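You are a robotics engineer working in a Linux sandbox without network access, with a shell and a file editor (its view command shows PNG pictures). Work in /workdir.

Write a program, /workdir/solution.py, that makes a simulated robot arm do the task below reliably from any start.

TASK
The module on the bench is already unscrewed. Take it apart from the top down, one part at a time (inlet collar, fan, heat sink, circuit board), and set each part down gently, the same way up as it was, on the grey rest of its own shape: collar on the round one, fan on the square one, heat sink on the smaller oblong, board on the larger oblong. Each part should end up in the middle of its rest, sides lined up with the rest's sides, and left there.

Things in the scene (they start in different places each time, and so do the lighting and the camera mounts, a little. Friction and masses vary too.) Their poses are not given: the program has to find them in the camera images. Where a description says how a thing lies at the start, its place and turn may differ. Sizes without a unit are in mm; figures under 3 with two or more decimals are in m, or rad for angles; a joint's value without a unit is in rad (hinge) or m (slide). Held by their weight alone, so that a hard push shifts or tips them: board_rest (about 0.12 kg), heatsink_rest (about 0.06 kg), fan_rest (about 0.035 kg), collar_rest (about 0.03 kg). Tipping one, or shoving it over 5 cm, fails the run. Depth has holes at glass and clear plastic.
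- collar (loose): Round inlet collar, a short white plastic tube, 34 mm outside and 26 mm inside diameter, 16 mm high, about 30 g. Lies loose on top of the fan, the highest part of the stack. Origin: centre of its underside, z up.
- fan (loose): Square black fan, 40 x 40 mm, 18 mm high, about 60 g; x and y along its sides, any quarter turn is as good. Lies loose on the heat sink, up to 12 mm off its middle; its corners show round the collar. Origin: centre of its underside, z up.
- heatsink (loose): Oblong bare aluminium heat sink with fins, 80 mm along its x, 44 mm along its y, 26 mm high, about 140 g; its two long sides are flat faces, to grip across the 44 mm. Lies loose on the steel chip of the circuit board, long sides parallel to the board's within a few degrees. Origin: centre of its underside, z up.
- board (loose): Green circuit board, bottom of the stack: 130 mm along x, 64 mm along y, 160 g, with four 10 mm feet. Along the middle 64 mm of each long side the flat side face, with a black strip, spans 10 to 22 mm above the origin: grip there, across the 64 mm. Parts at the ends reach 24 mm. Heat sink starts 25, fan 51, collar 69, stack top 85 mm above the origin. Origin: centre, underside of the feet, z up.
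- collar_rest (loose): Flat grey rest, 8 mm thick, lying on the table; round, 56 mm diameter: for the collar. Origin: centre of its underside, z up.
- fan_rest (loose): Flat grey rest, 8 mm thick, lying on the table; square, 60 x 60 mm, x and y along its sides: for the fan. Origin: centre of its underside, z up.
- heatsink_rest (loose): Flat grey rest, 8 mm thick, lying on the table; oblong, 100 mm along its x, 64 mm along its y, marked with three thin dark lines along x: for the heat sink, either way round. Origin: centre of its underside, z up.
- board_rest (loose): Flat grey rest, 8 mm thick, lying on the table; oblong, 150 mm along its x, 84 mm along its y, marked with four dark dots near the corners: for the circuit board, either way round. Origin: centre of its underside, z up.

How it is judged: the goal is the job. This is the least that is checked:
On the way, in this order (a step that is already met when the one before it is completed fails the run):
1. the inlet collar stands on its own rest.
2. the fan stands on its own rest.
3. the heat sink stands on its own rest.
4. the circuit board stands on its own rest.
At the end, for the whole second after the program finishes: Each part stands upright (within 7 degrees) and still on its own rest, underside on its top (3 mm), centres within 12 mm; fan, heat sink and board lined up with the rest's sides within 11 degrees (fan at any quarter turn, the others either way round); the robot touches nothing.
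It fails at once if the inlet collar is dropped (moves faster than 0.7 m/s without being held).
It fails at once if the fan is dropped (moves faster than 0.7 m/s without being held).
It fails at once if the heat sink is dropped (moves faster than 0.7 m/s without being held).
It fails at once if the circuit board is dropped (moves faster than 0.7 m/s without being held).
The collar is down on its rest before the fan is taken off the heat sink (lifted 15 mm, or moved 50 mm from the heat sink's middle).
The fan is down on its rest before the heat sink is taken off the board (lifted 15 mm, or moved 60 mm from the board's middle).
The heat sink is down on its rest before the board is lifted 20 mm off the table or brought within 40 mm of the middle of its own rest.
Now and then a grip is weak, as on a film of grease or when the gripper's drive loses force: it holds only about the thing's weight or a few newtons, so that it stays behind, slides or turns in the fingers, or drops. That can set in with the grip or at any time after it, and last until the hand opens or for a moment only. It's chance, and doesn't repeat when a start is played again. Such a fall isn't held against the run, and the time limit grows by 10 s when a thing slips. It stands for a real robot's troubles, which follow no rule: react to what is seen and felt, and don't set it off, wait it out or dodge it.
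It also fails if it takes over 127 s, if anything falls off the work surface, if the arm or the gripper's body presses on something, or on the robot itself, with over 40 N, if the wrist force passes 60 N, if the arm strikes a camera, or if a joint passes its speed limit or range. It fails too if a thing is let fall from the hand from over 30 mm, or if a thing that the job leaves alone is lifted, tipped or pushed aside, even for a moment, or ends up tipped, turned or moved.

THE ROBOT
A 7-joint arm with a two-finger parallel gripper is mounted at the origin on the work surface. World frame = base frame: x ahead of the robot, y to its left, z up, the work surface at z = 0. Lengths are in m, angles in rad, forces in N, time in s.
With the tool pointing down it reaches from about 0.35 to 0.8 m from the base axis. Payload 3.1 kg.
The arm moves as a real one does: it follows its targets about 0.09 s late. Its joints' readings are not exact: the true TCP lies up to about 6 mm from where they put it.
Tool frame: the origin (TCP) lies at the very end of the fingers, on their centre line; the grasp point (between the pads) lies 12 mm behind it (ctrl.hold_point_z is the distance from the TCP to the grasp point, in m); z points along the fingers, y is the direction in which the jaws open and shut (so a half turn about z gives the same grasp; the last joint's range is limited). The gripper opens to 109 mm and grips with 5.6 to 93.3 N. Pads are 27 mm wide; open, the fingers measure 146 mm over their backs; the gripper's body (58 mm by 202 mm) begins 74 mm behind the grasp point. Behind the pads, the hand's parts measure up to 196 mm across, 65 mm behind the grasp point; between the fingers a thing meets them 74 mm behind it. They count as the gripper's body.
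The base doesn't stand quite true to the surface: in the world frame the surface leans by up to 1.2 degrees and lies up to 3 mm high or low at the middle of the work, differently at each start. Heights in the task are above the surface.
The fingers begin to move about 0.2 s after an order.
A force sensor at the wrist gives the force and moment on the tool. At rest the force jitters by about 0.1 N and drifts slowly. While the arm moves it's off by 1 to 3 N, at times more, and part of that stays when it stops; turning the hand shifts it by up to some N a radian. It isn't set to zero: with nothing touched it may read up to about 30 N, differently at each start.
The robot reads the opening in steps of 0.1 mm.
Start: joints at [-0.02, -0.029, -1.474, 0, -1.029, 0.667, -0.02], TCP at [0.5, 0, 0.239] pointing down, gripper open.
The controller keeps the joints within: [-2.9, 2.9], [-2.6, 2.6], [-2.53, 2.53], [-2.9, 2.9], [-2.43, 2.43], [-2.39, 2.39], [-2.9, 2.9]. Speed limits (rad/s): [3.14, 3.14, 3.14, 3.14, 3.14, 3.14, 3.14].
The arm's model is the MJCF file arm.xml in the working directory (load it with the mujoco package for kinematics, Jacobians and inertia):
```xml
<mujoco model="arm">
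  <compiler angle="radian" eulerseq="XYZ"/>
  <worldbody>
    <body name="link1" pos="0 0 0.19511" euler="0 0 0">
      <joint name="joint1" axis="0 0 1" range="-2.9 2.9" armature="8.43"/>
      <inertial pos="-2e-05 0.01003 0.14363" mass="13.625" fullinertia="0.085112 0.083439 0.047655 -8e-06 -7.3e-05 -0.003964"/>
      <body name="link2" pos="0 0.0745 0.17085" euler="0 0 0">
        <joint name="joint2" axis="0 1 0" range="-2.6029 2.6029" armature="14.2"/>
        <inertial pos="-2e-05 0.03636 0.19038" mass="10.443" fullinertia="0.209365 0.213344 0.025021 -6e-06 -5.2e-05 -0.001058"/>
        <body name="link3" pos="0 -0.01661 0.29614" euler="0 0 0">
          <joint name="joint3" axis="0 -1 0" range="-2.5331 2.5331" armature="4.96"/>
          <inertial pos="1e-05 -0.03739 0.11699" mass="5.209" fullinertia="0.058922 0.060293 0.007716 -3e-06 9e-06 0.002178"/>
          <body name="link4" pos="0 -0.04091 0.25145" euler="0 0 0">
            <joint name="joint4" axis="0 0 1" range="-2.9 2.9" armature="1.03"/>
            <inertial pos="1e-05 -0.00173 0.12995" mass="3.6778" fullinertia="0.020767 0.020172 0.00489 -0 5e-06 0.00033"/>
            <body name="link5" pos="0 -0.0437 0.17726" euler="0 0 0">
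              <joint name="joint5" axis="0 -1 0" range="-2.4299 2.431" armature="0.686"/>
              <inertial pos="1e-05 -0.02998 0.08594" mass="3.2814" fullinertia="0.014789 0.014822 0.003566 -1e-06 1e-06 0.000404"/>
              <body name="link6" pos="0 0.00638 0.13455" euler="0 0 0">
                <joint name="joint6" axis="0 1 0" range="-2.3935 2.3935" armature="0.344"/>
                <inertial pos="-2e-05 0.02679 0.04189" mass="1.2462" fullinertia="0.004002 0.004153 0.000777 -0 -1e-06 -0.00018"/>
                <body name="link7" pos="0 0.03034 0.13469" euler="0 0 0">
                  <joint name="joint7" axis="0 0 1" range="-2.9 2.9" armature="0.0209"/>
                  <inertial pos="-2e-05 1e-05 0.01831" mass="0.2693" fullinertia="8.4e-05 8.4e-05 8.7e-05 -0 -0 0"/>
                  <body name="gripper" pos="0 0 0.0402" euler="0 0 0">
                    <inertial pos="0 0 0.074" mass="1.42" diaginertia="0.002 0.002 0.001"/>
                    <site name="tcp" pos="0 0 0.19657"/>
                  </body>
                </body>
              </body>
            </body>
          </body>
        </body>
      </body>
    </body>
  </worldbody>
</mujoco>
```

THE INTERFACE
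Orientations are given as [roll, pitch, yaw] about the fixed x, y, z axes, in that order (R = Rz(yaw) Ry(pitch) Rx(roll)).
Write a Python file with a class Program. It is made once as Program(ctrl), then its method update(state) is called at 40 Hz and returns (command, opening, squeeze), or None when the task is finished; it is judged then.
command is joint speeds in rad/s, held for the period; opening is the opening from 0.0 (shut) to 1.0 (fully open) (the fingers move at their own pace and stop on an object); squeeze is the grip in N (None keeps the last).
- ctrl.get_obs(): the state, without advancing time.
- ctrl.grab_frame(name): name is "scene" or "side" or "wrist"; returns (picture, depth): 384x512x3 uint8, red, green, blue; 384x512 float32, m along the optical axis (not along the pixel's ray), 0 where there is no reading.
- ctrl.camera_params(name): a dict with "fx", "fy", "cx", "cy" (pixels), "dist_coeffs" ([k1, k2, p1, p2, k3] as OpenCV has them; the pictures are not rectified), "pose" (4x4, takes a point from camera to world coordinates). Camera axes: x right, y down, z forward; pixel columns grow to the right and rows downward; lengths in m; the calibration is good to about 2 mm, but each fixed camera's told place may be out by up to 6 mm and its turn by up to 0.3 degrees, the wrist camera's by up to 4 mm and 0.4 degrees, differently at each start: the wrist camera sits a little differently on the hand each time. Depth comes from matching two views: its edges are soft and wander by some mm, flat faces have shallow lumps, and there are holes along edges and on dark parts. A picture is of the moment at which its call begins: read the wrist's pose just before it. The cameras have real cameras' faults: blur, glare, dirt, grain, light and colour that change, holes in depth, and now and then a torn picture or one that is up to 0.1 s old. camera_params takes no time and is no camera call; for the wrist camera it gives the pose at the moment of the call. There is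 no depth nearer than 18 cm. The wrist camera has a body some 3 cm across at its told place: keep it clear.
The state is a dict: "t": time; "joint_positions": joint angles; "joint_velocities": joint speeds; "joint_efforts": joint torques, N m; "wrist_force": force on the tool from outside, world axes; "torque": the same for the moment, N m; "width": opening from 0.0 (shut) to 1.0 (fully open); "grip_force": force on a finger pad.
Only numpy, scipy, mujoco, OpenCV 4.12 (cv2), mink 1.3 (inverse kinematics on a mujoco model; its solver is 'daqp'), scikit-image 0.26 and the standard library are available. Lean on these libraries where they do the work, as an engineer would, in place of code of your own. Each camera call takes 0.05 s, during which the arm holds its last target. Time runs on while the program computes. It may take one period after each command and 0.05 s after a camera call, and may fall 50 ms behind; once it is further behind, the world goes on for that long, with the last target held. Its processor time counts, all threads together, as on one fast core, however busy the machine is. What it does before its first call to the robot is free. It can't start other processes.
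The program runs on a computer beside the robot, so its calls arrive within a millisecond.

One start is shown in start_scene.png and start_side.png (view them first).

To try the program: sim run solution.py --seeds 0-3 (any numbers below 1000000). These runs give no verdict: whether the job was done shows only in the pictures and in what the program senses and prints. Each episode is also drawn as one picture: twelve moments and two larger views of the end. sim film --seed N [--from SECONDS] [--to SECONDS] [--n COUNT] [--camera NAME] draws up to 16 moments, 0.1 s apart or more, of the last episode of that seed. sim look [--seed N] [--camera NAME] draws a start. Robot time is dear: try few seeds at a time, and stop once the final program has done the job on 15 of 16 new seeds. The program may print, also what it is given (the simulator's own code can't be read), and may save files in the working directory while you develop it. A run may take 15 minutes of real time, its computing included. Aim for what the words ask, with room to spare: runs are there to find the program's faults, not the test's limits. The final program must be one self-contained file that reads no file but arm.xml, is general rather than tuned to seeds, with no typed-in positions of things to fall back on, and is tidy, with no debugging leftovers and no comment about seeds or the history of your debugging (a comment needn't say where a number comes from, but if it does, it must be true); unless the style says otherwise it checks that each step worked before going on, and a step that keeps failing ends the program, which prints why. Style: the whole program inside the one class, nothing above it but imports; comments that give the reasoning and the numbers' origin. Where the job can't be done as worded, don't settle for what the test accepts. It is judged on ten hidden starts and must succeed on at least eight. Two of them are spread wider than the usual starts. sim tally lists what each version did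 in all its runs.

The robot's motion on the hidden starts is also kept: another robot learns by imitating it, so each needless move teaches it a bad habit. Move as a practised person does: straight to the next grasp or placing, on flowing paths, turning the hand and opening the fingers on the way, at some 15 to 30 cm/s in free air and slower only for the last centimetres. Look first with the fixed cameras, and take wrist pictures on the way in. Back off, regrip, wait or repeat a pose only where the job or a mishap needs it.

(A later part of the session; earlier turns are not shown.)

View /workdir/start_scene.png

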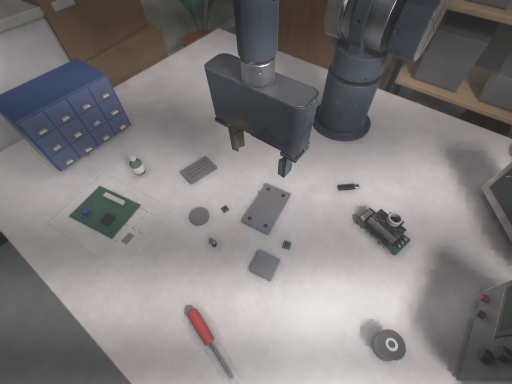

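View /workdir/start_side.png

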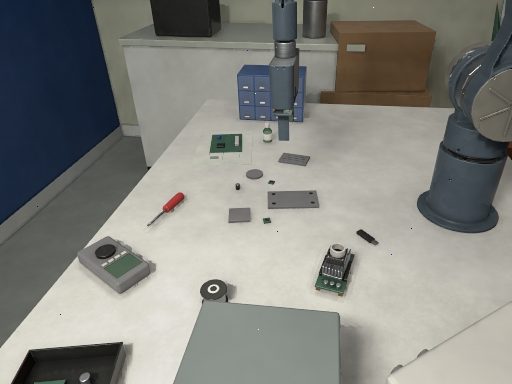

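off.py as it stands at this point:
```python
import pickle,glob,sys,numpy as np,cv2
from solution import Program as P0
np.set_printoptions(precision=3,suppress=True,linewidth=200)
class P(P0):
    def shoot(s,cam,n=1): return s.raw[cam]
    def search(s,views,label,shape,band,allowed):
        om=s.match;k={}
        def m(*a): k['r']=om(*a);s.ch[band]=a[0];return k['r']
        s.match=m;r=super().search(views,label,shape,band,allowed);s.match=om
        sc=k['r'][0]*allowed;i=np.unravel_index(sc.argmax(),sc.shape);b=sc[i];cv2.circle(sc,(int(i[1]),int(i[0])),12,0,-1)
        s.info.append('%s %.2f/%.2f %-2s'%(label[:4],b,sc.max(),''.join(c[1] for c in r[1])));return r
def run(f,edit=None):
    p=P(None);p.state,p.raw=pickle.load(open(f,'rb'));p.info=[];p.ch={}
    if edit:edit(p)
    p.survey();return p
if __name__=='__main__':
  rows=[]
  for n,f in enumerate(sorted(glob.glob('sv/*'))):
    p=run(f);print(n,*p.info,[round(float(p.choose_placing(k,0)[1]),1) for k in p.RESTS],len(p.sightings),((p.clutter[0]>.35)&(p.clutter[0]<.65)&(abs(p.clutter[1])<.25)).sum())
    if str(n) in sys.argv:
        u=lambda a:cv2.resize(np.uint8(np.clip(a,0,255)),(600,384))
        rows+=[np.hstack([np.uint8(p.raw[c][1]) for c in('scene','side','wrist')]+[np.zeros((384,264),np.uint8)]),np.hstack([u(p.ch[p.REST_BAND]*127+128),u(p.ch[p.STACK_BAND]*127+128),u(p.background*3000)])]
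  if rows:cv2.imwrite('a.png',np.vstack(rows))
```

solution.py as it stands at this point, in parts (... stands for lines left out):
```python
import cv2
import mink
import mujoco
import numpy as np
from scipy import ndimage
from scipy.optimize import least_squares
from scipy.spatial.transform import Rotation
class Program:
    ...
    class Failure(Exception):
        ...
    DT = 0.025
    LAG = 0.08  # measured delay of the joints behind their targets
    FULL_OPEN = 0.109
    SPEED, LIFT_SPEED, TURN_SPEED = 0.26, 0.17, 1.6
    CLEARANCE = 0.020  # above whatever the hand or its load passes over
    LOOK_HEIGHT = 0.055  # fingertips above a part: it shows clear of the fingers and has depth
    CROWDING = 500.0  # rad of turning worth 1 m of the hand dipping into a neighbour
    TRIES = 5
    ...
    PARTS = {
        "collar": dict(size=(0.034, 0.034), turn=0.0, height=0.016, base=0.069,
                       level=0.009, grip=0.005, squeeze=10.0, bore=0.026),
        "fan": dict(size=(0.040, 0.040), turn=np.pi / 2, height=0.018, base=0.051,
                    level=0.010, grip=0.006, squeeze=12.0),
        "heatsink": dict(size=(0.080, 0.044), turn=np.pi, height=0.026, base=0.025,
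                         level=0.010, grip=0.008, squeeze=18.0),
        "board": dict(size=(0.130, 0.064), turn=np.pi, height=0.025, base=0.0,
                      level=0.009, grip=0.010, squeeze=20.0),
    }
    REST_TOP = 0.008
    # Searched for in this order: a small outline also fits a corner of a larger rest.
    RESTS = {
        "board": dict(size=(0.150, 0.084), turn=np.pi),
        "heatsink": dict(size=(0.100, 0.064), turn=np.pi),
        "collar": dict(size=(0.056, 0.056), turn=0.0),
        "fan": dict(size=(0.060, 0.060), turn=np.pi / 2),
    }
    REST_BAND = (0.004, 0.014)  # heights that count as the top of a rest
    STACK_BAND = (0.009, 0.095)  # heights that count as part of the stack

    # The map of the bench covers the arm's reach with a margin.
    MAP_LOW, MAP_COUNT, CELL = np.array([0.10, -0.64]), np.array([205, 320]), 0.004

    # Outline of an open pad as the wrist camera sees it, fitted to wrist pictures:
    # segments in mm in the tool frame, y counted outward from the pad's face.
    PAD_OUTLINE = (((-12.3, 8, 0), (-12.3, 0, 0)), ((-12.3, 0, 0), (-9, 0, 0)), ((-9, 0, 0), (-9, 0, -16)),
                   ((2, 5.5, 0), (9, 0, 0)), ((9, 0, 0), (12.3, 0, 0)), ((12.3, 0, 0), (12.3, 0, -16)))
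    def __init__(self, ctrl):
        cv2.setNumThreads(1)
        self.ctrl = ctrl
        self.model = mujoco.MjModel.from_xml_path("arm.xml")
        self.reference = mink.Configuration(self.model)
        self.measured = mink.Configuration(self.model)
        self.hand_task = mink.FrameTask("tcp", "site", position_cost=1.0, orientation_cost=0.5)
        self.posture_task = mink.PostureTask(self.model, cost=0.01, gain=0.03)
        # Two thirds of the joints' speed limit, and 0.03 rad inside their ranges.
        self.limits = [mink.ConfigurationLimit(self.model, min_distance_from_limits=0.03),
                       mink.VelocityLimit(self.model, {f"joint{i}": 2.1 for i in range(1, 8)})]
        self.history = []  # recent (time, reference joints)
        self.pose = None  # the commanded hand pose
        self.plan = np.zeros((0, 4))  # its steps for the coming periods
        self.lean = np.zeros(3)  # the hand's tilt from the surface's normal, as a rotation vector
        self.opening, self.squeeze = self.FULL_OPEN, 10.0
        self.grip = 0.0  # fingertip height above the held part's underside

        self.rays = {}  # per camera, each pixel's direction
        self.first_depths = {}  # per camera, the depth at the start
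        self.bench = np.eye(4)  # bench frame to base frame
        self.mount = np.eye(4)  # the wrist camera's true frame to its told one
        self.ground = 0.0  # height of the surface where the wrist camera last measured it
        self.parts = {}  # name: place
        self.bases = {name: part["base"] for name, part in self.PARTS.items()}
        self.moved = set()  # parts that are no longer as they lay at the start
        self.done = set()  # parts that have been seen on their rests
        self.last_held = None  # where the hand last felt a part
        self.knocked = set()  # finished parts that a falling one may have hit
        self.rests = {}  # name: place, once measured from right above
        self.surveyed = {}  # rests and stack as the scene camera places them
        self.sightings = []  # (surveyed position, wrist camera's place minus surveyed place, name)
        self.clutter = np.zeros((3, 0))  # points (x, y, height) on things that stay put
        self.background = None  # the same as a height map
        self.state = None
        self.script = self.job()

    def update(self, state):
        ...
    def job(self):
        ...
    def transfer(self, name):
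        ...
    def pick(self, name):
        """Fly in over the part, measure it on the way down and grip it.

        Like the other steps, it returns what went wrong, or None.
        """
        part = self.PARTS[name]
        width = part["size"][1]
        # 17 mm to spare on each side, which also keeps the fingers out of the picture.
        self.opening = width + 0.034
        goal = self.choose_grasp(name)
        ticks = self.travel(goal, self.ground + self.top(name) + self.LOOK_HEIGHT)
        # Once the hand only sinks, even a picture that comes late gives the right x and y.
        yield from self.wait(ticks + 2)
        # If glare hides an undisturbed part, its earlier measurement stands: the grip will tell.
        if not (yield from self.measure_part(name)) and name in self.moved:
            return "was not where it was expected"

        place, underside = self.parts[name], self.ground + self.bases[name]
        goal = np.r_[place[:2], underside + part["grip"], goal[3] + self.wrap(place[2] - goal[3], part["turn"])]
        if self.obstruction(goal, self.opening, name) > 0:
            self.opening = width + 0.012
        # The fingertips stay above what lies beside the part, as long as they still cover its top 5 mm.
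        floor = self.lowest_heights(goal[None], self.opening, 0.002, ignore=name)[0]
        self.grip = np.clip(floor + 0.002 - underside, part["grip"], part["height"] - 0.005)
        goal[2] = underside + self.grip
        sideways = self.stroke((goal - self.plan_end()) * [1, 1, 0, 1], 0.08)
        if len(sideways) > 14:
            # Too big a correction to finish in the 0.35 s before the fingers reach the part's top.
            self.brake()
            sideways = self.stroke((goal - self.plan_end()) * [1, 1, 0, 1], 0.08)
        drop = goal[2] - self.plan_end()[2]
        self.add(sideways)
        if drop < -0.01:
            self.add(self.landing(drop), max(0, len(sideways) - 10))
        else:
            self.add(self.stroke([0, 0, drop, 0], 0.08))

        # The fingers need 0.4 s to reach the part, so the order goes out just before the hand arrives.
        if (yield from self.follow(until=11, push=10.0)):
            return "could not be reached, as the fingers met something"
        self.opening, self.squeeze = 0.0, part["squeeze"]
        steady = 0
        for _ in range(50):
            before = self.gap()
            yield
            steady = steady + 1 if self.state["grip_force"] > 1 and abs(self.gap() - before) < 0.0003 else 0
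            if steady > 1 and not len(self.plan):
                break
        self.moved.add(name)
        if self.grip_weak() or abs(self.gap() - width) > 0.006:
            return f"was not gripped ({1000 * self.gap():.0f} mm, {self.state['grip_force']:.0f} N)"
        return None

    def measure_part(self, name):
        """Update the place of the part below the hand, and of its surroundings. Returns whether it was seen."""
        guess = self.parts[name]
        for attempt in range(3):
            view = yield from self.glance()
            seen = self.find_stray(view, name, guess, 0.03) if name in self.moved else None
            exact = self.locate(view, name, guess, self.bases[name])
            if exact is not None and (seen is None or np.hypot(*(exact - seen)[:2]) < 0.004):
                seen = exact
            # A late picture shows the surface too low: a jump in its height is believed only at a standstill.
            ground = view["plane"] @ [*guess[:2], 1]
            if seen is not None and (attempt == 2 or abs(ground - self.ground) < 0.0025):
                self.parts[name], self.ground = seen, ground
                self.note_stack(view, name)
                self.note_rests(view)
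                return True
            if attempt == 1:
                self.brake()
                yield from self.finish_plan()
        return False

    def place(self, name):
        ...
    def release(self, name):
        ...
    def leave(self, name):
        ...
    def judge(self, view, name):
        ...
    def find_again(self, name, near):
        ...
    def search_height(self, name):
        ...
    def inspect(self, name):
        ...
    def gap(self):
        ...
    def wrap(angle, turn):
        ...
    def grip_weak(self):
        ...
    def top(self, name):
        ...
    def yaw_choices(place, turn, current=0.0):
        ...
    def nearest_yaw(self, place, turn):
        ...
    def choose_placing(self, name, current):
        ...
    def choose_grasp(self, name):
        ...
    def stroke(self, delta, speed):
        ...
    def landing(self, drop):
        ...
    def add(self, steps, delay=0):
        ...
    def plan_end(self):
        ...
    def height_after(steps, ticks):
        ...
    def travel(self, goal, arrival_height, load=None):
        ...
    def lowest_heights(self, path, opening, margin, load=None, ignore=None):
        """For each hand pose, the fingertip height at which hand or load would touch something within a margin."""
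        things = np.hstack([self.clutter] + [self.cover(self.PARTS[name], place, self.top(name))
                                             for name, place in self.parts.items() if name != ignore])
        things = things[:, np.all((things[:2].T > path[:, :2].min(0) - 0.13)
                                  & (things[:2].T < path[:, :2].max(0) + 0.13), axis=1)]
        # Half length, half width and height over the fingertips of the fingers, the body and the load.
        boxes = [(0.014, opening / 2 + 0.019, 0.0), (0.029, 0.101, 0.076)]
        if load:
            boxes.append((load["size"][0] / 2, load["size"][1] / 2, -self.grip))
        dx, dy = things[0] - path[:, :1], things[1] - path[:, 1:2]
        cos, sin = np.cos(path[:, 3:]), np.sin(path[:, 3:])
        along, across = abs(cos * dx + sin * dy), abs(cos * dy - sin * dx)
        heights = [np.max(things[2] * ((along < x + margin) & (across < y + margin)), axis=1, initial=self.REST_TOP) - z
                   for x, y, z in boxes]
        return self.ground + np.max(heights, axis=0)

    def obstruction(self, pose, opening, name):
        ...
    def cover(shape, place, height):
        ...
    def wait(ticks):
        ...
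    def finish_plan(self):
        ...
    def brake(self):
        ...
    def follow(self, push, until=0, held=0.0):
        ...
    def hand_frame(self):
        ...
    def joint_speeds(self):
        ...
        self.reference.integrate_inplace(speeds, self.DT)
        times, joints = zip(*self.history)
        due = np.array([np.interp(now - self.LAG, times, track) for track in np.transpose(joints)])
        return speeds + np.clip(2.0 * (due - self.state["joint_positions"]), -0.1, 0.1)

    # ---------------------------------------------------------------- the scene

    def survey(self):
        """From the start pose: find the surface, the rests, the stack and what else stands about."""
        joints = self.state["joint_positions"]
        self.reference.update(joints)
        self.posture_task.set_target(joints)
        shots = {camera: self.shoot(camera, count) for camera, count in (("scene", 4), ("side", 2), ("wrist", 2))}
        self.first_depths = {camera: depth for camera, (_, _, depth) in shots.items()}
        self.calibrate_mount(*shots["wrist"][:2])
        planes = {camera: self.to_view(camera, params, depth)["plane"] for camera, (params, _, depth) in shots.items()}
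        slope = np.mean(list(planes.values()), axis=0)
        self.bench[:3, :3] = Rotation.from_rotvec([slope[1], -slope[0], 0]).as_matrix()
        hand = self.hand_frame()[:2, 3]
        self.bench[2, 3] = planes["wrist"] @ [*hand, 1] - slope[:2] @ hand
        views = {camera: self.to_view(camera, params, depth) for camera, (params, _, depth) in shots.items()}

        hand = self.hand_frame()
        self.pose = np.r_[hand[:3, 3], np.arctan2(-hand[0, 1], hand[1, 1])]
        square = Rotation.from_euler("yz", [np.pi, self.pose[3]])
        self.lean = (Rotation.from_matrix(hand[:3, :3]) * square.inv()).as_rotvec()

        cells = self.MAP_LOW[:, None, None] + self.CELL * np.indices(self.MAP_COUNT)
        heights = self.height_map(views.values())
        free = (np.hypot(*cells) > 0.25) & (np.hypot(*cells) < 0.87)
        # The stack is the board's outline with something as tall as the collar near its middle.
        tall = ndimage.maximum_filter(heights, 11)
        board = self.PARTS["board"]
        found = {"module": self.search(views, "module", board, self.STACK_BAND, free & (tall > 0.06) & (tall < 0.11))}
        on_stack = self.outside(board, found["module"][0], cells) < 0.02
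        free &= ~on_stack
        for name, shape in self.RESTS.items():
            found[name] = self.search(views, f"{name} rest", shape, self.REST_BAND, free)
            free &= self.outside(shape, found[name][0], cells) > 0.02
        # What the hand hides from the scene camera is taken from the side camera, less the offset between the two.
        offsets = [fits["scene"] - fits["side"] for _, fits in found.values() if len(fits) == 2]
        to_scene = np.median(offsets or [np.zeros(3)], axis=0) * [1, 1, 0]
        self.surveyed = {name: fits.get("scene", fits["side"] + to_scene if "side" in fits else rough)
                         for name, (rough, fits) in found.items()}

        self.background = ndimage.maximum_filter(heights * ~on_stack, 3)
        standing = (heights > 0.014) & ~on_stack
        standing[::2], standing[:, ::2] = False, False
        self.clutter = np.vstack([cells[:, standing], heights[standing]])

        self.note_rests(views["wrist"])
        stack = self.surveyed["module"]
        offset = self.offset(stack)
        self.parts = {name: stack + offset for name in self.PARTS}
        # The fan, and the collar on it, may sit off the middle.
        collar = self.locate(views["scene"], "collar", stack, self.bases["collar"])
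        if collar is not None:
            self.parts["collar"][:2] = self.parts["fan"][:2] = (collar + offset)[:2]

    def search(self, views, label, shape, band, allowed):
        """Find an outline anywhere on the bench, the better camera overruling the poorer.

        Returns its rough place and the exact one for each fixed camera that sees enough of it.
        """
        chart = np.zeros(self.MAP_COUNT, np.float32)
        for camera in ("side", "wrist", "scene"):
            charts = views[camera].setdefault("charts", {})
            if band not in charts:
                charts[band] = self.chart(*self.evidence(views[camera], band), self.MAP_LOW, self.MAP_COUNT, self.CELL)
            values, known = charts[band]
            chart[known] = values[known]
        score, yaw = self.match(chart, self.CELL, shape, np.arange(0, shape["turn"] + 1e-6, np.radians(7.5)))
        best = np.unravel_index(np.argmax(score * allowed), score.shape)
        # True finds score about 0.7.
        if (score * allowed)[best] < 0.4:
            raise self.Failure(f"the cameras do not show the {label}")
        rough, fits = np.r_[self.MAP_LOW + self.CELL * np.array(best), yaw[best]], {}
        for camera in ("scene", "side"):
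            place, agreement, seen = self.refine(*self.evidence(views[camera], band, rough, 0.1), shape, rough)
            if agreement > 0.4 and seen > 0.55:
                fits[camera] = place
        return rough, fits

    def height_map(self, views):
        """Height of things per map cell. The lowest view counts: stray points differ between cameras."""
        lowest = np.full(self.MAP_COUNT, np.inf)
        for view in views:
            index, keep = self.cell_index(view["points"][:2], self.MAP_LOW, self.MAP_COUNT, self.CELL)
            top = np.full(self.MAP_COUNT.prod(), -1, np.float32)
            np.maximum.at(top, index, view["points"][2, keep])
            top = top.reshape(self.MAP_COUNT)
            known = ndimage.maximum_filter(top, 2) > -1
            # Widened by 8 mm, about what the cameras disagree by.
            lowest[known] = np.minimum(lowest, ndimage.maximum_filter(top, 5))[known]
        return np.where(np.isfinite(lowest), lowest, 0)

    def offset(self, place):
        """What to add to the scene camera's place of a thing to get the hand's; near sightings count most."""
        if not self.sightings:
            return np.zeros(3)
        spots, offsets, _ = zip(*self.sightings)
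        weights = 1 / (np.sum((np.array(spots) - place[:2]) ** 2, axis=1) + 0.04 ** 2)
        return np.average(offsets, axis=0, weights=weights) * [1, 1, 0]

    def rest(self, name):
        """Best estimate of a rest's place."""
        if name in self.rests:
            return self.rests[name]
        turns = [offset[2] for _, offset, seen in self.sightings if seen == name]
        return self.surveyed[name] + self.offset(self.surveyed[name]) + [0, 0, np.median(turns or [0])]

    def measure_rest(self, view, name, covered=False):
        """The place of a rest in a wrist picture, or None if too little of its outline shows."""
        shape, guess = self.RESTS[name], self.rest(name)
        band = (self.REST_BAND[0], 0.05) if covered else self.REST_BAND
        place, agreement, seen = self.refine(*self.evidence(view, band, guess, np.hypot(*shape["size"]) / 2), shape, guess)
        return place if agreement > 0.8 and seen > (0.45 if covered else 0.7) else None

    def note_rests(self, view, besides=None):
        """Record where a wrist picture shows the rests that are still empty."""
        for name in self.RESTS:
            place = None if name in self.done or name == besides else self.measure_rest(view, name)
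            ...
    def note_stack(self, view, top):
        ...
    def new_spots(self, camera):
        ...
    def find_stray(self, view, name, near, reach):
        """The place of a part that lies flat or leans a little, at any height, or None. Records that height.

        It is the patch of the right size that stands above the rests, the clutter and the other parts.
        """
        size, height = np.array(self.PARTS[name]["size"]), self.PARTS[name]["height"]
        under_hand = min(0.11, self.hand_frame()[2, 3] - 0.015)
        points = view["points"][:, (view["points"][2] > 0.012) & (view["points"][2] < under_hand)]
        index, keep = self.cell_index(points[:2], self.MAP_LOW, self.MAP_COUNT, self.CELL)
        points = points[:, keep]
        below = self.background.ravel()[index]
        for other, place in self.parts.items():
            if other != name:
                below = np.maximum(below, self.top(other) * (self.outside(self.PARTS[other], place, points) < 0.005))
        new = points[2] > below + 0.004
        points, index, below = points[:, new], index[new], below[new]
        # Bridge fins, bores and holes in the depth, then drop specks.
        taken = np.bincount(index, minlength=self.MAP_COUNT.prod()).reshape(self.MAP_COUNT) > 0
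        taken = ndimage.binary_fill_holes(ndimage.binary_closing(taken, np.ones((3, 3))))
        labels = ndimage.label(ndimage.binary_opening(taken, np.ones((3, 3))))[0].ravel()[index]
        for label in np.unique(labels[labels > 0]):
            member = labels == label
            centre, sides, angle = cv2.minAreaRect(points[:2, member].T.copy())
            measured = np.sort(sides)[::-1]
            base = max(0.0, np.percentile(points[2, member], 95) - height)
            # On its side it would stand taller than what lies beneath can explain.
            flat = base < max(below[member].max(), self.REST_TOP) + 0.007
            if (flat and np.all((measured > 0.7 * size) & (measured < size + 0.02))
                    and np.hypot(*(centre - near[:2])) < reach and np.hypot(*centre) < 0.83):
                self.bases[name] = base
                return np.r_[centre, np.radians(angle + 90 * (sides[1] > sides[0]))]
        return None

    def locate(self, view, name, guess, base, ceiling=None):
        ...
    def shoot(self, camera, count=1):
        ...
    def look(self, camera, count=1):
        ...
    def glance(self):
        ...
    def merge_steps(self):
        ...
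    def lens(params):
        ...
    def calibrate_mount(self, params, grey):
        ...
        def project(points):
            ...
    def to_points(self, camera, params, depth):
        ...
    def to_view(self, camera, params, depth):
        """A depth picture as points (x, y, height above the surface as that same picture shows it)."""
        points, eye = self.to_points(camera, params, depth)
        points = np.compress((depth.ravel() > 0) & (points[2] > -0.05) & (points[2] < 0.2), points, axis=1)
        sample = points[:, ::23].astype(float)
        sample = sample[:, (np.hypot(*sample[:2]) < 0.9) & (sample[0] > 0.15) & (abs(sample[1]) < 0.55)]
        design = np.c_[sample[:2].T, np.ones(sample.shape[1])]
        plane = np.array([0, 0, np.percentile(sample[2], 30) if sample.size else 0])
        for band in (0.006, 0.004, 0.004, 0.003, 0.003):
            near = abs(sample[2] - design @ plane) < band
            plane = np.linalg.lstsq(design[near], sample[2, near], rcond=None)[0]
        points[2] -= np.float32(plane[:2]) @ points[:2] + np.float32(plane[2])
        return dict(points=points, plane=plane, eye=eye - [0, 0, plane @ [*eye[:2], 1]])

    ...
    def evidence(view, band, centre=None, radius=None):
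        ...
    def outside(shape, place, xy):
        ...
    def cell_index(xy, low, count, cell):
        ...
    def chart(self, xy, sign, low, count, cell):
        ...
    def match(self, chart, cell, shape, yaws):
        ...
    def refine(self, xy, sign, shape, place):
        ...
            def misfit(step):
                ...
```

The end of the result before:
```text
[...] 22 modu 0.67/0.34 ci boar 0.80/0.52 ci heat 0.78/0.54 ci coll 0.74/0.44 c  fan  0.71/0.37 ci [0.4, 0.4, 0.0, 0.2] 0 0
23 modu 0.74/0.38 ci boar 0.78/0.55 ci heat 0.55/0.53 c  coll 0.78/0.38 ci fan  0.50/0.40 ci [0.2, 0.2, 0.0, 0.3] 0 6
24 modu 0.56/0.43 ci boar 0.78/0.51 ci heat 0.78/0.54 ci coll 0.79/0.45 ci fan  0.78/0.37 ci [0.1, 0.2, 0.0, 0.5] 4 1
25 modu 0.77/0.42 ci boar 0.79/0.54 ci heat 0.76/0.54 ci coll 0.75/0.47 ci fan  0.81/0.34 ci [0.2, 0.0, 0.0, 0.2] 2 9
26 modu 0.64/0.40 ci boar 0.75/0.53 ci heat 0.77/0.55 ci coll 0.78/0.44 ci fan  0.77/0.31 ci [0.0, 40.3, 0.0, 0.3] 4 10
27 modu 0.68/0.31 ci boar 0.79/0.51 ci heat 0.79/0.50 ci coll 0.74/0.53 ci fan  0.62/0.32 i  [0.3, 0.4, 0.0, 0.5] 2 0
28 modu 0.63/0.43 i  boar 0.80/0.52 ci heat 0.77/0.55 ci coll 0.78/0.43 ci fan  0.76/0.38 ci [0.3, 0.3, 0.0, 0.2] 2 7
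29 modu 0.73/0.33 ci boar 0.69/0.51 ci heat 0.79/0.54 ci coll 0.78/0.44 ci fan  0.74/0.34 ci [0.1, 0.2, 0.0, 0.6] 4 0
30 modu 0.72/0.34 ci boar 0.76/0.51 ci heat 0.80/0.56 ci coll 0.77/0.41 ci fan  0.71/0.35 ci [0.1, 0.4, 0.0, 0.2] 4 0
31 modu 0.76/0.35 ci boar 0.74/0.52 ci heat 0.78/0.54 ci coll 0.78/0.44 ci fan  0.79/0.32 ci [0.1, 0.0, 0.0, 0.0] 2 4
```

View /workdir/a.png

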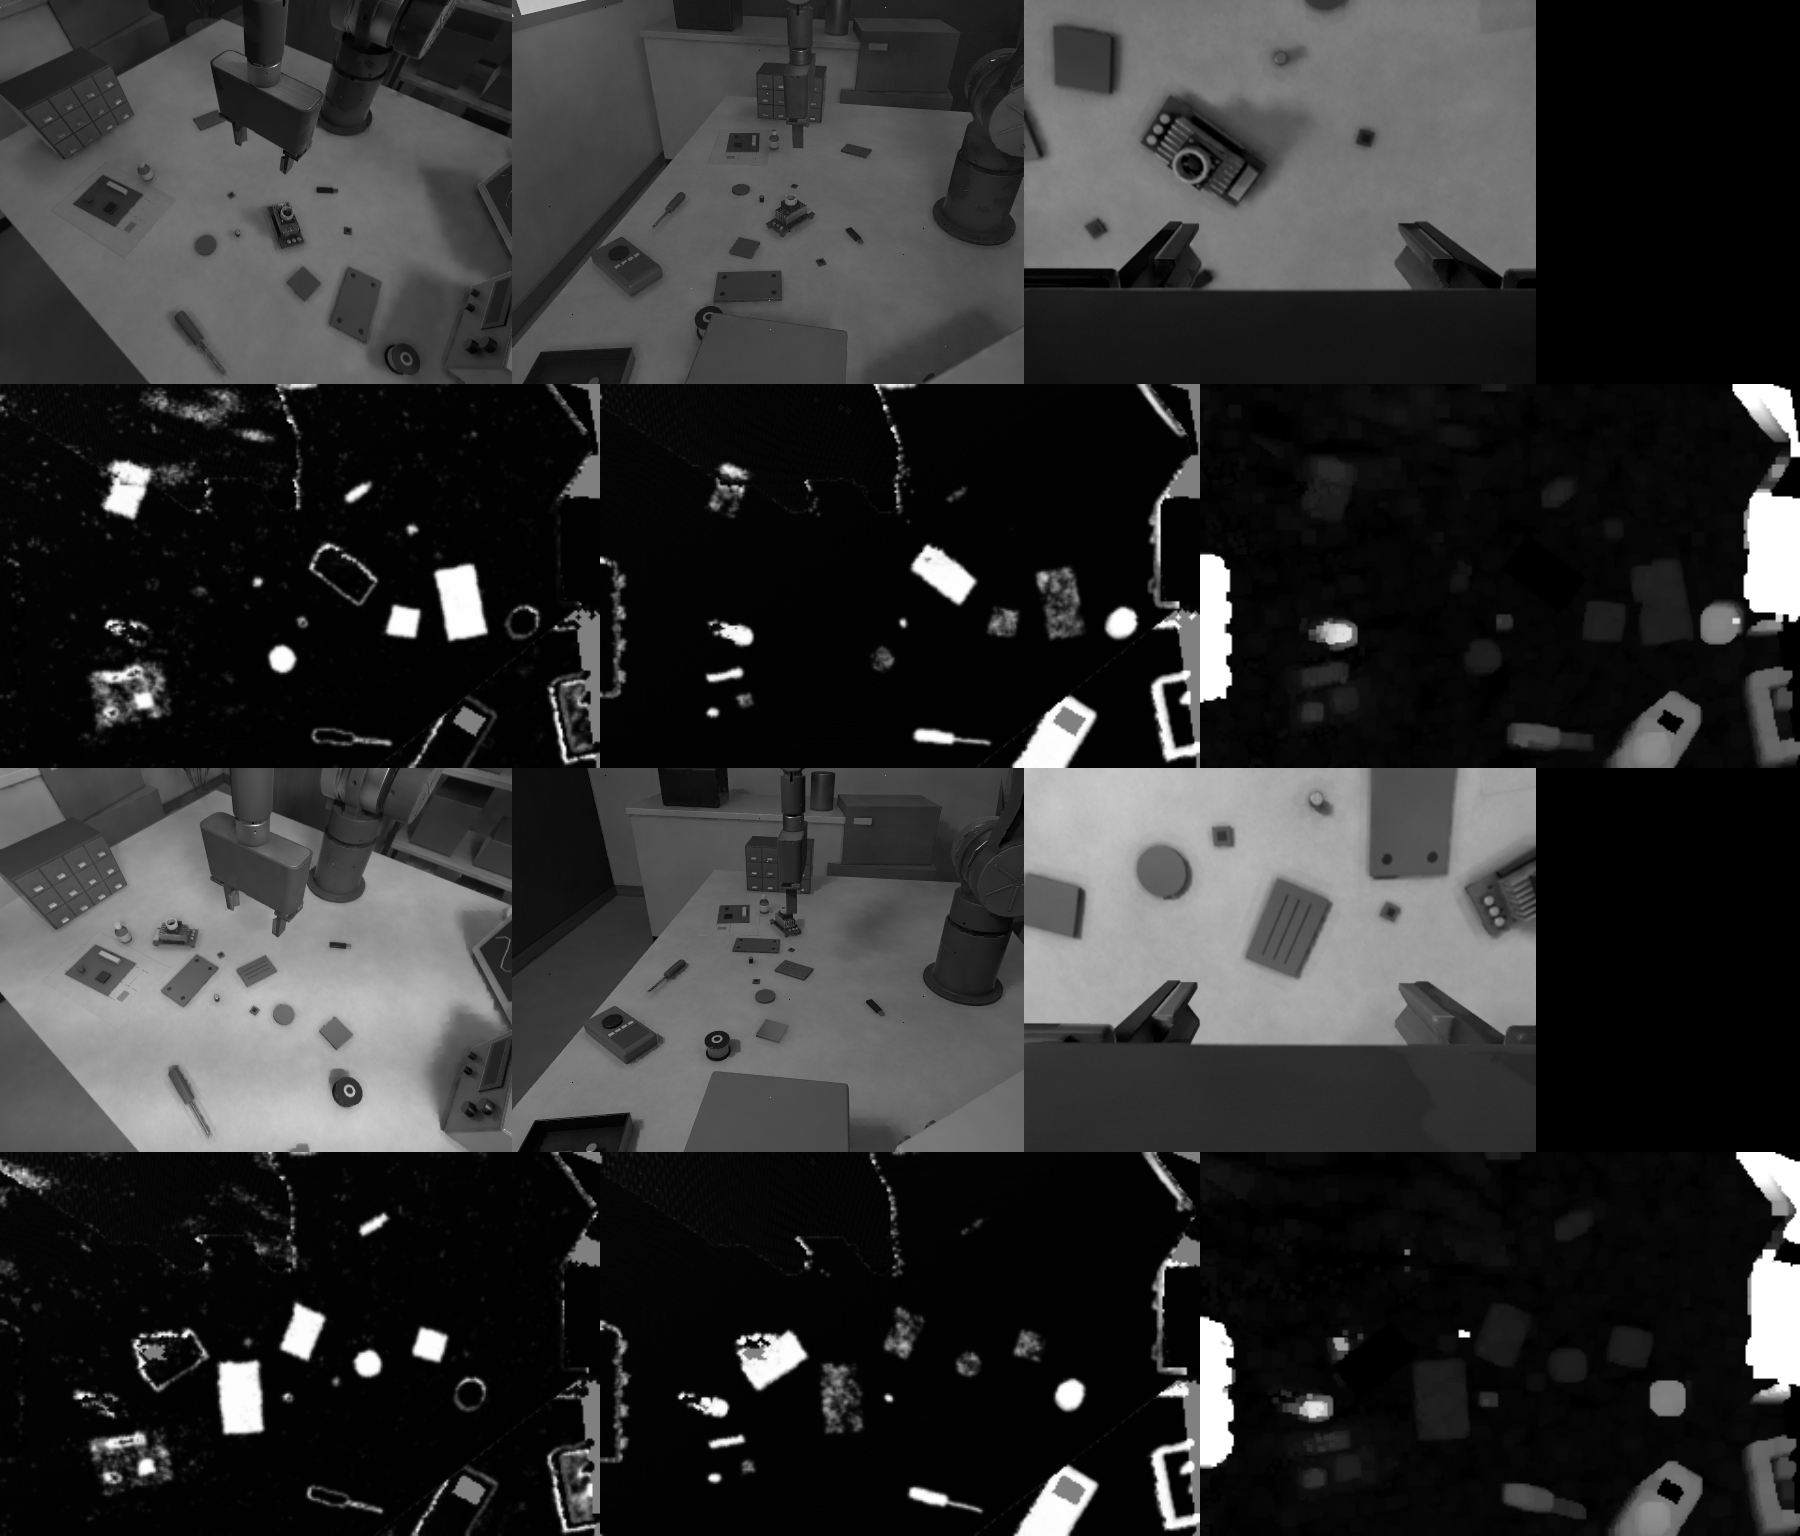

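```bash
cd /workdir; cat > ed.py <<'E'
s=open('solution.py').read()
def rep(a,b):
    global s
    assert s.count(a)==1,(s.count(a),a)
    s=s.replace(a,b)
def between(a,b,new):
    global s
    assert s.count(a)==1 and s.count(b)==1,(a,b)
    s=s[:s.index(a)]+new+s[s.index(b):]
rep("    # Searched for in this order: a small outline also fits a corner of a larger rest.\n","")
rep('''        "board": dict(size=(0.150, 0.084), turn=np.pi),
        "heatsink": dict(size=(0.100, 0.064), turn=np.pi),
        "collar": dict(size=(0.056, 0.056), turn=0.0),
        "fan": dict(size=(0.060, 0.060), turn=np.pi / 2),
''','''        "collar": dict(size=(0.056, 0.056), turn=0.0),
        "fan": dict(size=(0.060, 0.060), turn=np.pi / 2),
        "heatsink": dict(size=(0.100, 0.064), turn=np.pi),
        "board": dict(size=(0.150, 0.084), turn=np.pi),
''')
between("    def survey(self):","    def offset(self",'''    def survey(self):
        """From the start pose: find the surface, the rests, the stack and what else stands about."""
        self.reference.update(self.state["joint_positions"])
        self.posture_task.set_target(self.state["joint_positions"])
        shots = {camera: self.shoot(camera, count) for camera, count in (("side", 2), ("wrist", 2), ("scene", 4))}
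        self.first_depths = {camera: depth for camera, (_, _, depth) in shots.items()}
        self.calibrate_mount(*shots["wrist"][:2])

        # The surface's slope is the three cameras' mean; its height is the wrist camera's, which errs as the hand does.
        planes = {camera: self.to_view(camera, params, depth)["plane"] for camera, (params, _, depth) in shots.items()}
        slope = np.mean(list(planes.values()), axis=0)[:2]
        below_hand = self.hand_frame()[:2, 3]
        self.bench[:3, :3] = Rotation.from_rotvec([slope[1], -slope[0], 0]).as_matrix()
        self.bench[2, 3] = planes["wrist"] @ [*below_hand, 1] - slope @ below_hand
        hand = self.hand_frame()
        self.pose = np.r_[hand[:3, 3], np.arctan2(-hand[0, 1], hand[1, 1])]
        square = Rotation.from_euler("yz", [np.pi, self.pose[3]])
        self.lean = (Rotation.from_matrix(hand[:3, :3]) * square.inv()).as_rotvec()

        views = {camera: self.to_view(camera, params, depth) for camera, (params, _, depth) in shots.items()}
        for view in views.values():
            self.note_clutter(view)
        self.find_things(views, shots["side"][1])
        self.note_rests(views["wrist"])
        stack = self.surveyed["module"]
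        offset = self.offset(stack)
        self.parts = {name: stack + offset for name in self.PARTS}
        # The fan, and the collar on it, may sit off the middle.
        collar = self.locate(views["scene"], "collar", stack, self.bases["collar"])
        if collar is not None:
            self.parts["collar"][:2] = self.parts["fan"][:2] = (collar + offset)[:2]

    def find_things(self, views, side_picture):
        """Place the module and the four rests by their outlines."""
        reachable = (np.hypot(*self.cells) > 0.25) & (np.hypot(*self.cells) < 0.87)
        # The module is the board's outline with something as tall as the stack within 20 mm of its middle.
        tall = ndimage.maximum_filter(np.nan_to_num(self.heights), 11)
        board = self.PARTS["board"]
        maps = {"module": self.match_bench(self.bench_chart(views, self.STACK_BAND), board)}
        _, module = self.best_match(maps, reachable & (tall > 0.045) & (tall < 0.11))
        rough, fits = {"module": module}, {"module": self.fit_fixed(views, board, self.STACK_BAND, module)}
        on_module = self.outside(board, module, self.cells) < 0.02
        self.heights[on_module] = 0

        # A rest's outline also half fits other rests, so the best match of all is taken first, and so on.
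        views = dict(views, side=self.shade_to_height(views["side"], side_picture))
        chart = self.bench_chart(views, self.REST_BAND)
        maps = {name: self.match_bench(chart, shape) for name, shape in self.RESTS.items()}
        free = reachable & ~on_module
        while maps:
            name, rough[name] = self.best_match(maps, free)
            fits[name] = self.fit_fixed(views, self.RESTS[name], self.REST_BAND, rough[name])
            free &= self.outside(self.RESTS[name], rough[name], self.cells) > 0.02
            del maps[name]

        # What the hand hides from the scene camera is taken from the side camera, less the offset between the two.
        offsets = [fit["scene"] - fit["side"] for fit in fits.values() if len(fit) == 2]
        to_scene = np.median(offsets or [np.zeros(3)], axis=0) * [1, 1, 0]
        self.surveyed = {name: fit.get("scene", fit["side"] + to_scene if "side" in fit else rough[name])
                         for name, fit in fits.items()}

    def shade_to_height(self, view, grey):
        """The view with low points raised to a rest's band where the picture is dark, and sunk below it elsewhere.

        The side camera's depth is too lumpy for 8 mm steps, but the rests are clearly darker than the bench.
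        """
        grey = cv2.GaussianBlur(grey, (3, 3), 0.6)
        bench = cv2.morphologyEx(cv2.GaussianBlur(grey, (0, 0), 2), cv2.MORPH_CLOSE, np.ones((55, 55), np.uint8))
        darkness = np.clip((0.82 - grey / (bench + 1)) / 0.08, -1, 1).ravel()[view["pixels"]]
        points, eye = view["points"], view["eye"][:, None]
        height = np.where(points[2] < 0.02, self.REST_BAND[0] + 0.002 * darkness, points[2])
        return dict(view, points=eye + (points - eye) * (eye[2] - height) / (eye[2] - points[2]))

    def bench_chart(self, views, band):
        """Evidence for the whole bench, later views overruling earlier ones where they see."""
        chart = np.zeros(self.MAP_COUNT, np.float32)
        for view in views.values():
            values, known = self.chart(*self.evidence(view, band), self.MAP_LOW, self.MAP_COUNT, self.CELL)
            chart[known] = values[known]
        return chart

    def match_bench(self, chart, shape):
        return self.match(chart, self.CELL, shape, np.arange(0, shape["turn"] + 1e-6, np.radians(7.5)))

    def best_match(self, maps, allowed):
        """Of several shapes' score maps, the name and place of the best match. True ones score about 0.75."""
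        name = max(maps, key=lambda name: np.max(maps[name][0] * allowed))
        score, yaw = maps[name][0] * allowed, maps[name][1]
        if score.max() < 0.4:
            raise self.Failure(f"the cameras do not show the {name}" + " rest" * (name in self.RESTS))
        best = np.unravel_index(np.argmax(score), score.shape)
        return name, np.r_[self.MAP_LOW + self.CELL * np.array(best), yaw[best]]

    def fit_fixed(self, views, shape, band, guess):
        """A thing's exact place for each fixed camera that sees enough of its outline."""
        fits = {camera: self.refine(*self.evidence(views[camera], band, guess, 0.1), shape, guess)
                for camera in ("scene", "side")}
        return {camera: place for camera, (place, agreement, seen) in fits.items() if agreement > 0.3 and seen > 0.6}

    def note_clutter(self, view):
        """Lower the height map to what a view shows. The lowest reading counts, as stray depth points float."""
        index, keep = self.cell_index(view["points"][:2], self.MAP_LOW, self.MAP_COUNT, self.CELL)
        lowest = np.ones(self.MAP_COUNT.prod(), np.float32)
        np.minimum.at(lowest, index, view["points"][2, keep])
        lowest = np.where(lowest < 1, lowest, -1).reshape(self.MAP_COUNT)
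        known = cv2.dilate(lowest, np.ones((2, 2))) > -1
        # Widened by 8 mm, about what the cameras disagree by.
        self.heights[known] = np.fmin(self.heights, cv2.dilate(lowest, np.ones((5, 5))))[known]

''')
rep('''        self.clutter = np.zeros((3, 0))  # points (x, y, height) on things that stay put
        self.background = None  # the same as a height map
''','''        self.cells = self.MAP_LOW[:, None, None] + self.CELL * np.indices(self.MAP_COUNT)
        self.heights = np.full(self.MAP_COUNT, np.nan)  # per cell, of all but the parts; NaN where unseen
''')
rep('''        things = np.hstack([self.clutter] + [self.cover(self.PARTS[name], place, self.top(name))
                                             for name, place in self.parts.items() if name != ignore])
''','''        standing = self.heights[::2, ::2] > self.REST_BAND[1]
        things = np.hstack([np.vstack([self.cells[:, ::2, ::2][:, standing], self.heights[::2, ::2][standing]])]
                           + [self.cover(self.PARTS[name], place, self.top(name))
                              for name, place in self.parts.items() if name != ignore])
''')
rep("below = self.background.ravel()[index]","below = ndimage.maximum_filter(np.nan_to_num(self.heights), 3).ravel()[index]")
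rep("                self.note_stack(view, name)\n","                self.note_stack(view, name)\n                self.note_clutter(view)\n")
rep('''as long as they still cover its top 5 mm.''','''by gripping up to 6 mm higher.''')
rep('''part["grip"], part["height"] - 0.005)''','''part["grip"], part["grip"] + 0.006)''')
rep('''        points = np.compress((depth.ravel() > 0) & (points[2] > -0.05) & (points[2] < 0.2), points, axis=1)
''','''        pixels = (depth.ravel() > 0) & (points[2] > -0.05) & (points[2] < 0.19)
        if camera != "wrist":
            # Their soft edges leave points in mid-air wherever the depth jumps.
            near, far = -cv2.dilate(np.where(depth > 0, -depth, -9), None), cv2.dilate(depth, None)
            pixels &= (far - near < 0.04 * depth).ravel()
        points = np.compress(pixels, points, axis=1)
''')
rep("return dict(points=points, plane=plane,","return dict(points=points, pixels=pixels, plane=plane,")
open('solution.py','w').write(s)
E
python ed.py; cat > off.py <<'E'
import pickle,glob,sys,numpy as np,cv2,time
from solution import Program as P0
np.set_printoptions(precision=1,suppress=True,linewidth=200)
class P(P0):
    def shoot(s,cam,n=1): return s.raw[cam]
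    def bench_chart(s,v,b): s.ch[b]=super().bench_chart(v,b);s.v=v;return s.ch[b]
    def fit_fixed(s,*a): r=super().fit_fixed(*a);s.info[-1]+=' %-2s'%''.join(c[1] for c in r);s.fits[s.nm]=r;return r
    def locate(s,*a,**k): r=super().locate(*a,**k);s.col=r is not None;return r
    def best_match(s,maps,allowed):
        n,pl=super().best_match(maps,allowed);s.nm=n
        sc=maps[n][0]*allowed;i=np.unravel_index(sc.argmax(),sc.shape);b=sc[i];cv2.circle(sc,(int(i[1]),int(i[0])),12,0,-1)
        s.info.append('%s %.2f/%.2f'%(n[:4],b,sc.max()));return n,pl
def run(f,edit=None):
    p=P(None);p.state,p.raw=pickle.load(open(f,'rb'));p.info=[];p.ch={};p.fits={}
    if edit:edit(p)
    p.survey();return p
if __name__=='__main__':
  rows=[];E={};W=[]
  for n,f in enumerate(sorted(glob.glob('sv/*'))):
    t=time.process_time();p=run(f);t=time.process_time()-t
    m=(p.cells[0]>.3)&(p.cells[0]<.65)&(abs(p.cells[1])<.25)
    print(n,*p.info,p.col,round(max(float(p.choose_placing(k,0)[1]) for k in p.RESTS),1),len(p.sightings),np.nanmax(p.heights[m]).round(3),round(t,2))
    D={k:v['side']-v['scene'] for k,v in p.fits.items() if len(v)==2};med=np.median(list(D.values()),0)*[1,1,0]
    for k,v in D.items():E.setdefault(k,[]).append((v-med)*[1000,1000,57])
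    g=p.parts['board'];r,a,sn=p.refine(*p.evidence(p.v['wrist'],p.STACK_BAND,g,.08),p.PARTS['board'],g)
    if a>.8 and sn>.7 and p.sightings:W.append((r-g)*[1000,1000,57])
    if str(n) in sys.argv:
        u=lambda a:cv2.resize(np.uint8(np.clip(a,0,255)),(600,384))
        rows+=[np.hstack([u(p.ch[p.REST_BAND]*127+128),u(p.ch[p.STACK_BAND]*127+128),u(np.nan_to_num(p.heights)*3000)])]
  for k,v in E.items():print('side-scene',k,len(v),np.mean(v,0),np.std(v,0),abs(np.array(v)).max(0))
  print('module wrist-scene',len(W),np.mean(W,0),np.std(W,0))
  if rows:cv2.imwrite('a.png',np.vstack(rows))
E
OMP_NUM_THREADS=1 OPENBLAS_NUM_THREADS=1 python off.py 23 26 24
```

View /workdir/a.png

```text
0 modu 0.64/0.37 c  heat 0.80/0.56 ci coll 0.79/0.45 ci fan 0.77/0.45 ci boar 0.67/0.43 c  True 0.5 2 0.009 0.41
1 modu 0.74/0.36 ci heat 0.79/0.57 ci coll 0.79/0.46 ci fan 0.76/0.42 ci boar 0.73/0.39 ci True 0.6 2 0.008 0.4
2 modu 0.77/0.38 ci boar 0.80/0.52 ci fan 0.79/0.64 ci heat 0.74/0.39 ci coll 0.70/0.42 ci True 0.6 3 0.015 0.4
3 modu 0.59/0.34 i  fan 0.82/0.65 ci boar 0.81/0.51 c  coll 0.79/0.39 ci heat 0.78/0.31 ci True 0.4 3 0.015 0.4
4 modu 0.77/0.39 i  heat 0.79/0.57 ci fan 0.79/0.66 ci coll 0.77/0.40 ci boar 0.76/0.44 ci True 0.4 3 0.014 0.4
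5 modu 0.80/0.42 ci fan 0.79/0.65 ci boar 0.78/0.50 ci coll 0.75/0.42 ci heat 0.72/0.30 ci True 0.5 2 0.024 0.4
6 modu 0.62/0.37 ci boar 0.81/0.52 ci heat 0.78/0.54 ci fan 0.78/0.67 ci coll 0.77/0.39 ci True 0.3 3 0.008 0.39
7 modu 0.67/0.36 c  fan 0.80/0.67 ci heat 0.78/0.57 ci boar 0.76/0.41 ci coll 0.76/0.40 ci True 0.5 3 0.01 0.4
8 modu 0.75/0.36 ci fan 0.82/0.62 ci boar 0.79/0.52 ci coll 0.76/0.45 ci heat 0.71/0.29 c  True 0.4 3 0.008 0.4
9 modu 0.65/0.32    boar 0.79/0.52 ci heat 0.78/0.56 ci coll 0.77/0.44 ci fan 0.75/0.33 ci False 0.2 4 0.009 0.39
10 modu 0.64/0.38 ci heat 0.80/0.55 ci boar 0.78/0.41 ci fan 0.77/0.67 ci coll 0.75/0.44 ci True 0.4 3 0.009 0.39
11 modu 0.81/0.39 ci fan 0.82/0.63 ci heat 0.80/0.58 ci coll 0.74/0.38 ci boar 0.74/0.42 ci True 0.3 3 0.017 0.38
12 modu 0.77/0.40 i  fan 0.82/0.66 ci boar 0.81/0.52 ci heat 0.75/0.39 c  coll 0.74/0.39 ci True 0.3 2 0.012 0.38
13 modu 0.68/0.34 ci fan 0.80/0.67 ci boar 0.80/0.49 ci coll 0.76/0.41 c  heat 0.72/0.30 ci True 0.4 0 0.014 0.4
14 modu 0.76/0.39 ci fan 0.79/0.64 ci heat 0.79/0.58 ci coll 0.78/0.39 ci boar 0.75/0.40 ci True 0.4 1 0.013 0.4
15 modu 0.69/0.33 ci boar 0.80/0.52 ci heat 0.78/0.56 ci fan 0.76/0.59 ci coll 0.73/0.39 ci True 0.5 3 0.009 0.4
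16 modu 0.72/0.37 ci fan 0.81/0.68 ci heat 0.79/0.57 ci boar 0.76/0.39 ci coll 0.75/0.41 ci True 0.5 2 0.014 0.39
17 modu 0.72/0.38 ci coll 0.78/0.44 ci boar 0.78/0.54 ci fan 0.75/0.51 ci heat 0.73/0.26 c  True 0.2 1 0.009 0.39
18 modu 0.75/0.37 ci fan 0.78/0.69 ci boar 0.78/0.52 ci heat 0.77/0.43 ci coll 0.73/0.38 c  True 0.6 3 0.017 0.4
19 modu 0.78/0.40 ci heat 0.79/0.58 ci boar 0.78/0.42 ci fan 0.76/0.64 ci coll 0.73/0.43 c  True 0.6 2 0.008 0.39
20 modu 0.79/0.39 ci boar 0.80/0.52 ci heat 0.79/0.54 ci fan 0.78/0.67 c  coll 0.73/0.39 ci True 0.5 2 0.015 0.39
21 modu 0.81/0.40 ci fan 0.77/0.67 ci boar 0.77/0.51 ci coll 0.75/0.41 ci heat 0.74/0.31 c  True 0.5 2 0.015 0.39
22 modu 0.81/0.41 ci boar 0.80/0.51 ci heat 0.78/0.54 ci coll 0.74/0.44 ci fan 0.71/0.37 ci True 0.4 0 0.011 0.39
23 modu 0.78/0.37 ci coll 0.78/0.43 ci boar 0.78/0.59 ci fan 0.77/0.47 ci heat 0.55/0.31 ci True 0.4 1 0.015 0.41
24 modu 0.56/0.34    coll 0.79/0.45 ci heat 0.78/0.56 ci boar 0.78/0.45 ci fan 0.77/0.37 ci True 0.5 4 0.01 0.39
25 modu 0.74/0.43 ci fan 0.81/0.70 ci boar 0.79/0.54 ci heat 0.76/0.41 ci coll 0.75/0.43 ci True 0.2 2 0.016 0.4
26 modu 0.66/0.36 ci coll 0.77/0.43 ci fan 0.77/0.58 ci heat 0.77/0.55 ci boar 0.75/0.40 ci True 0.4 4 0.017 0.4
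27 modu 0.78/0.39 ci boar 0.79/0.51 ci heat 0.79/0.55 ci coll 0.74/0.51 ci fan 0.69/0.32    True 0.7 2 0.009 0.41
28 modu 0.65/0.34 i  boar 0.80/0.52 ci coll 0.78/0.43 ci heat 0.77/0.55 ci fan 0.76/0.38 ci False 0.3 2 0.023 0.39
29 modu 0.81/0.39 ci heat 0.79/0.57 ci coll 0.78/0.44 ci fan 0.74/0.45 ci boar 0.70/0.39 ci True 0.6 4 0.01 0.39
30 modu 0.80/0.40 ci heat 0.80/0.56 ci coll 0.77/0.42 ci boar 0.77/0.40 ci fan 0.71/0.34 ci True 0.4 4 0.009 0.4
31 modu 0.78/0.41 ci fan 0.78/0.67 ci coll 0.78/0.38 ci heat 0.78/0.56 ci boar 0.74/0.41 ci True 0.1 2 0.01 0.39
side-scene heatsink 28 [-0.   0.6  0.4] [0.8 1.7 1.3] [2.3 5.3 4.6]
side-scene collar 29 [-0.3  0.6  0. ] [1.1 2.  0. ] [2.3 4.4 0. ]
side-scene fan 30 [-0.4 -0.   0. ] [0.8 1.9 1.4] [2.3 5.  3.3]
side-scene module 24 [ 1.  -4.5  0.1] [1.5 1.9 1.1] [6.3 8.2 3.3]
side-scene board 30 [-0.1  1.1 -0.2] [1.5 1.7 1.1] [5.2 5.6 3.7]
module wrist-scene 18 [ 0.2  0.9 -0.2] [0.7 2.1 0.5]
```

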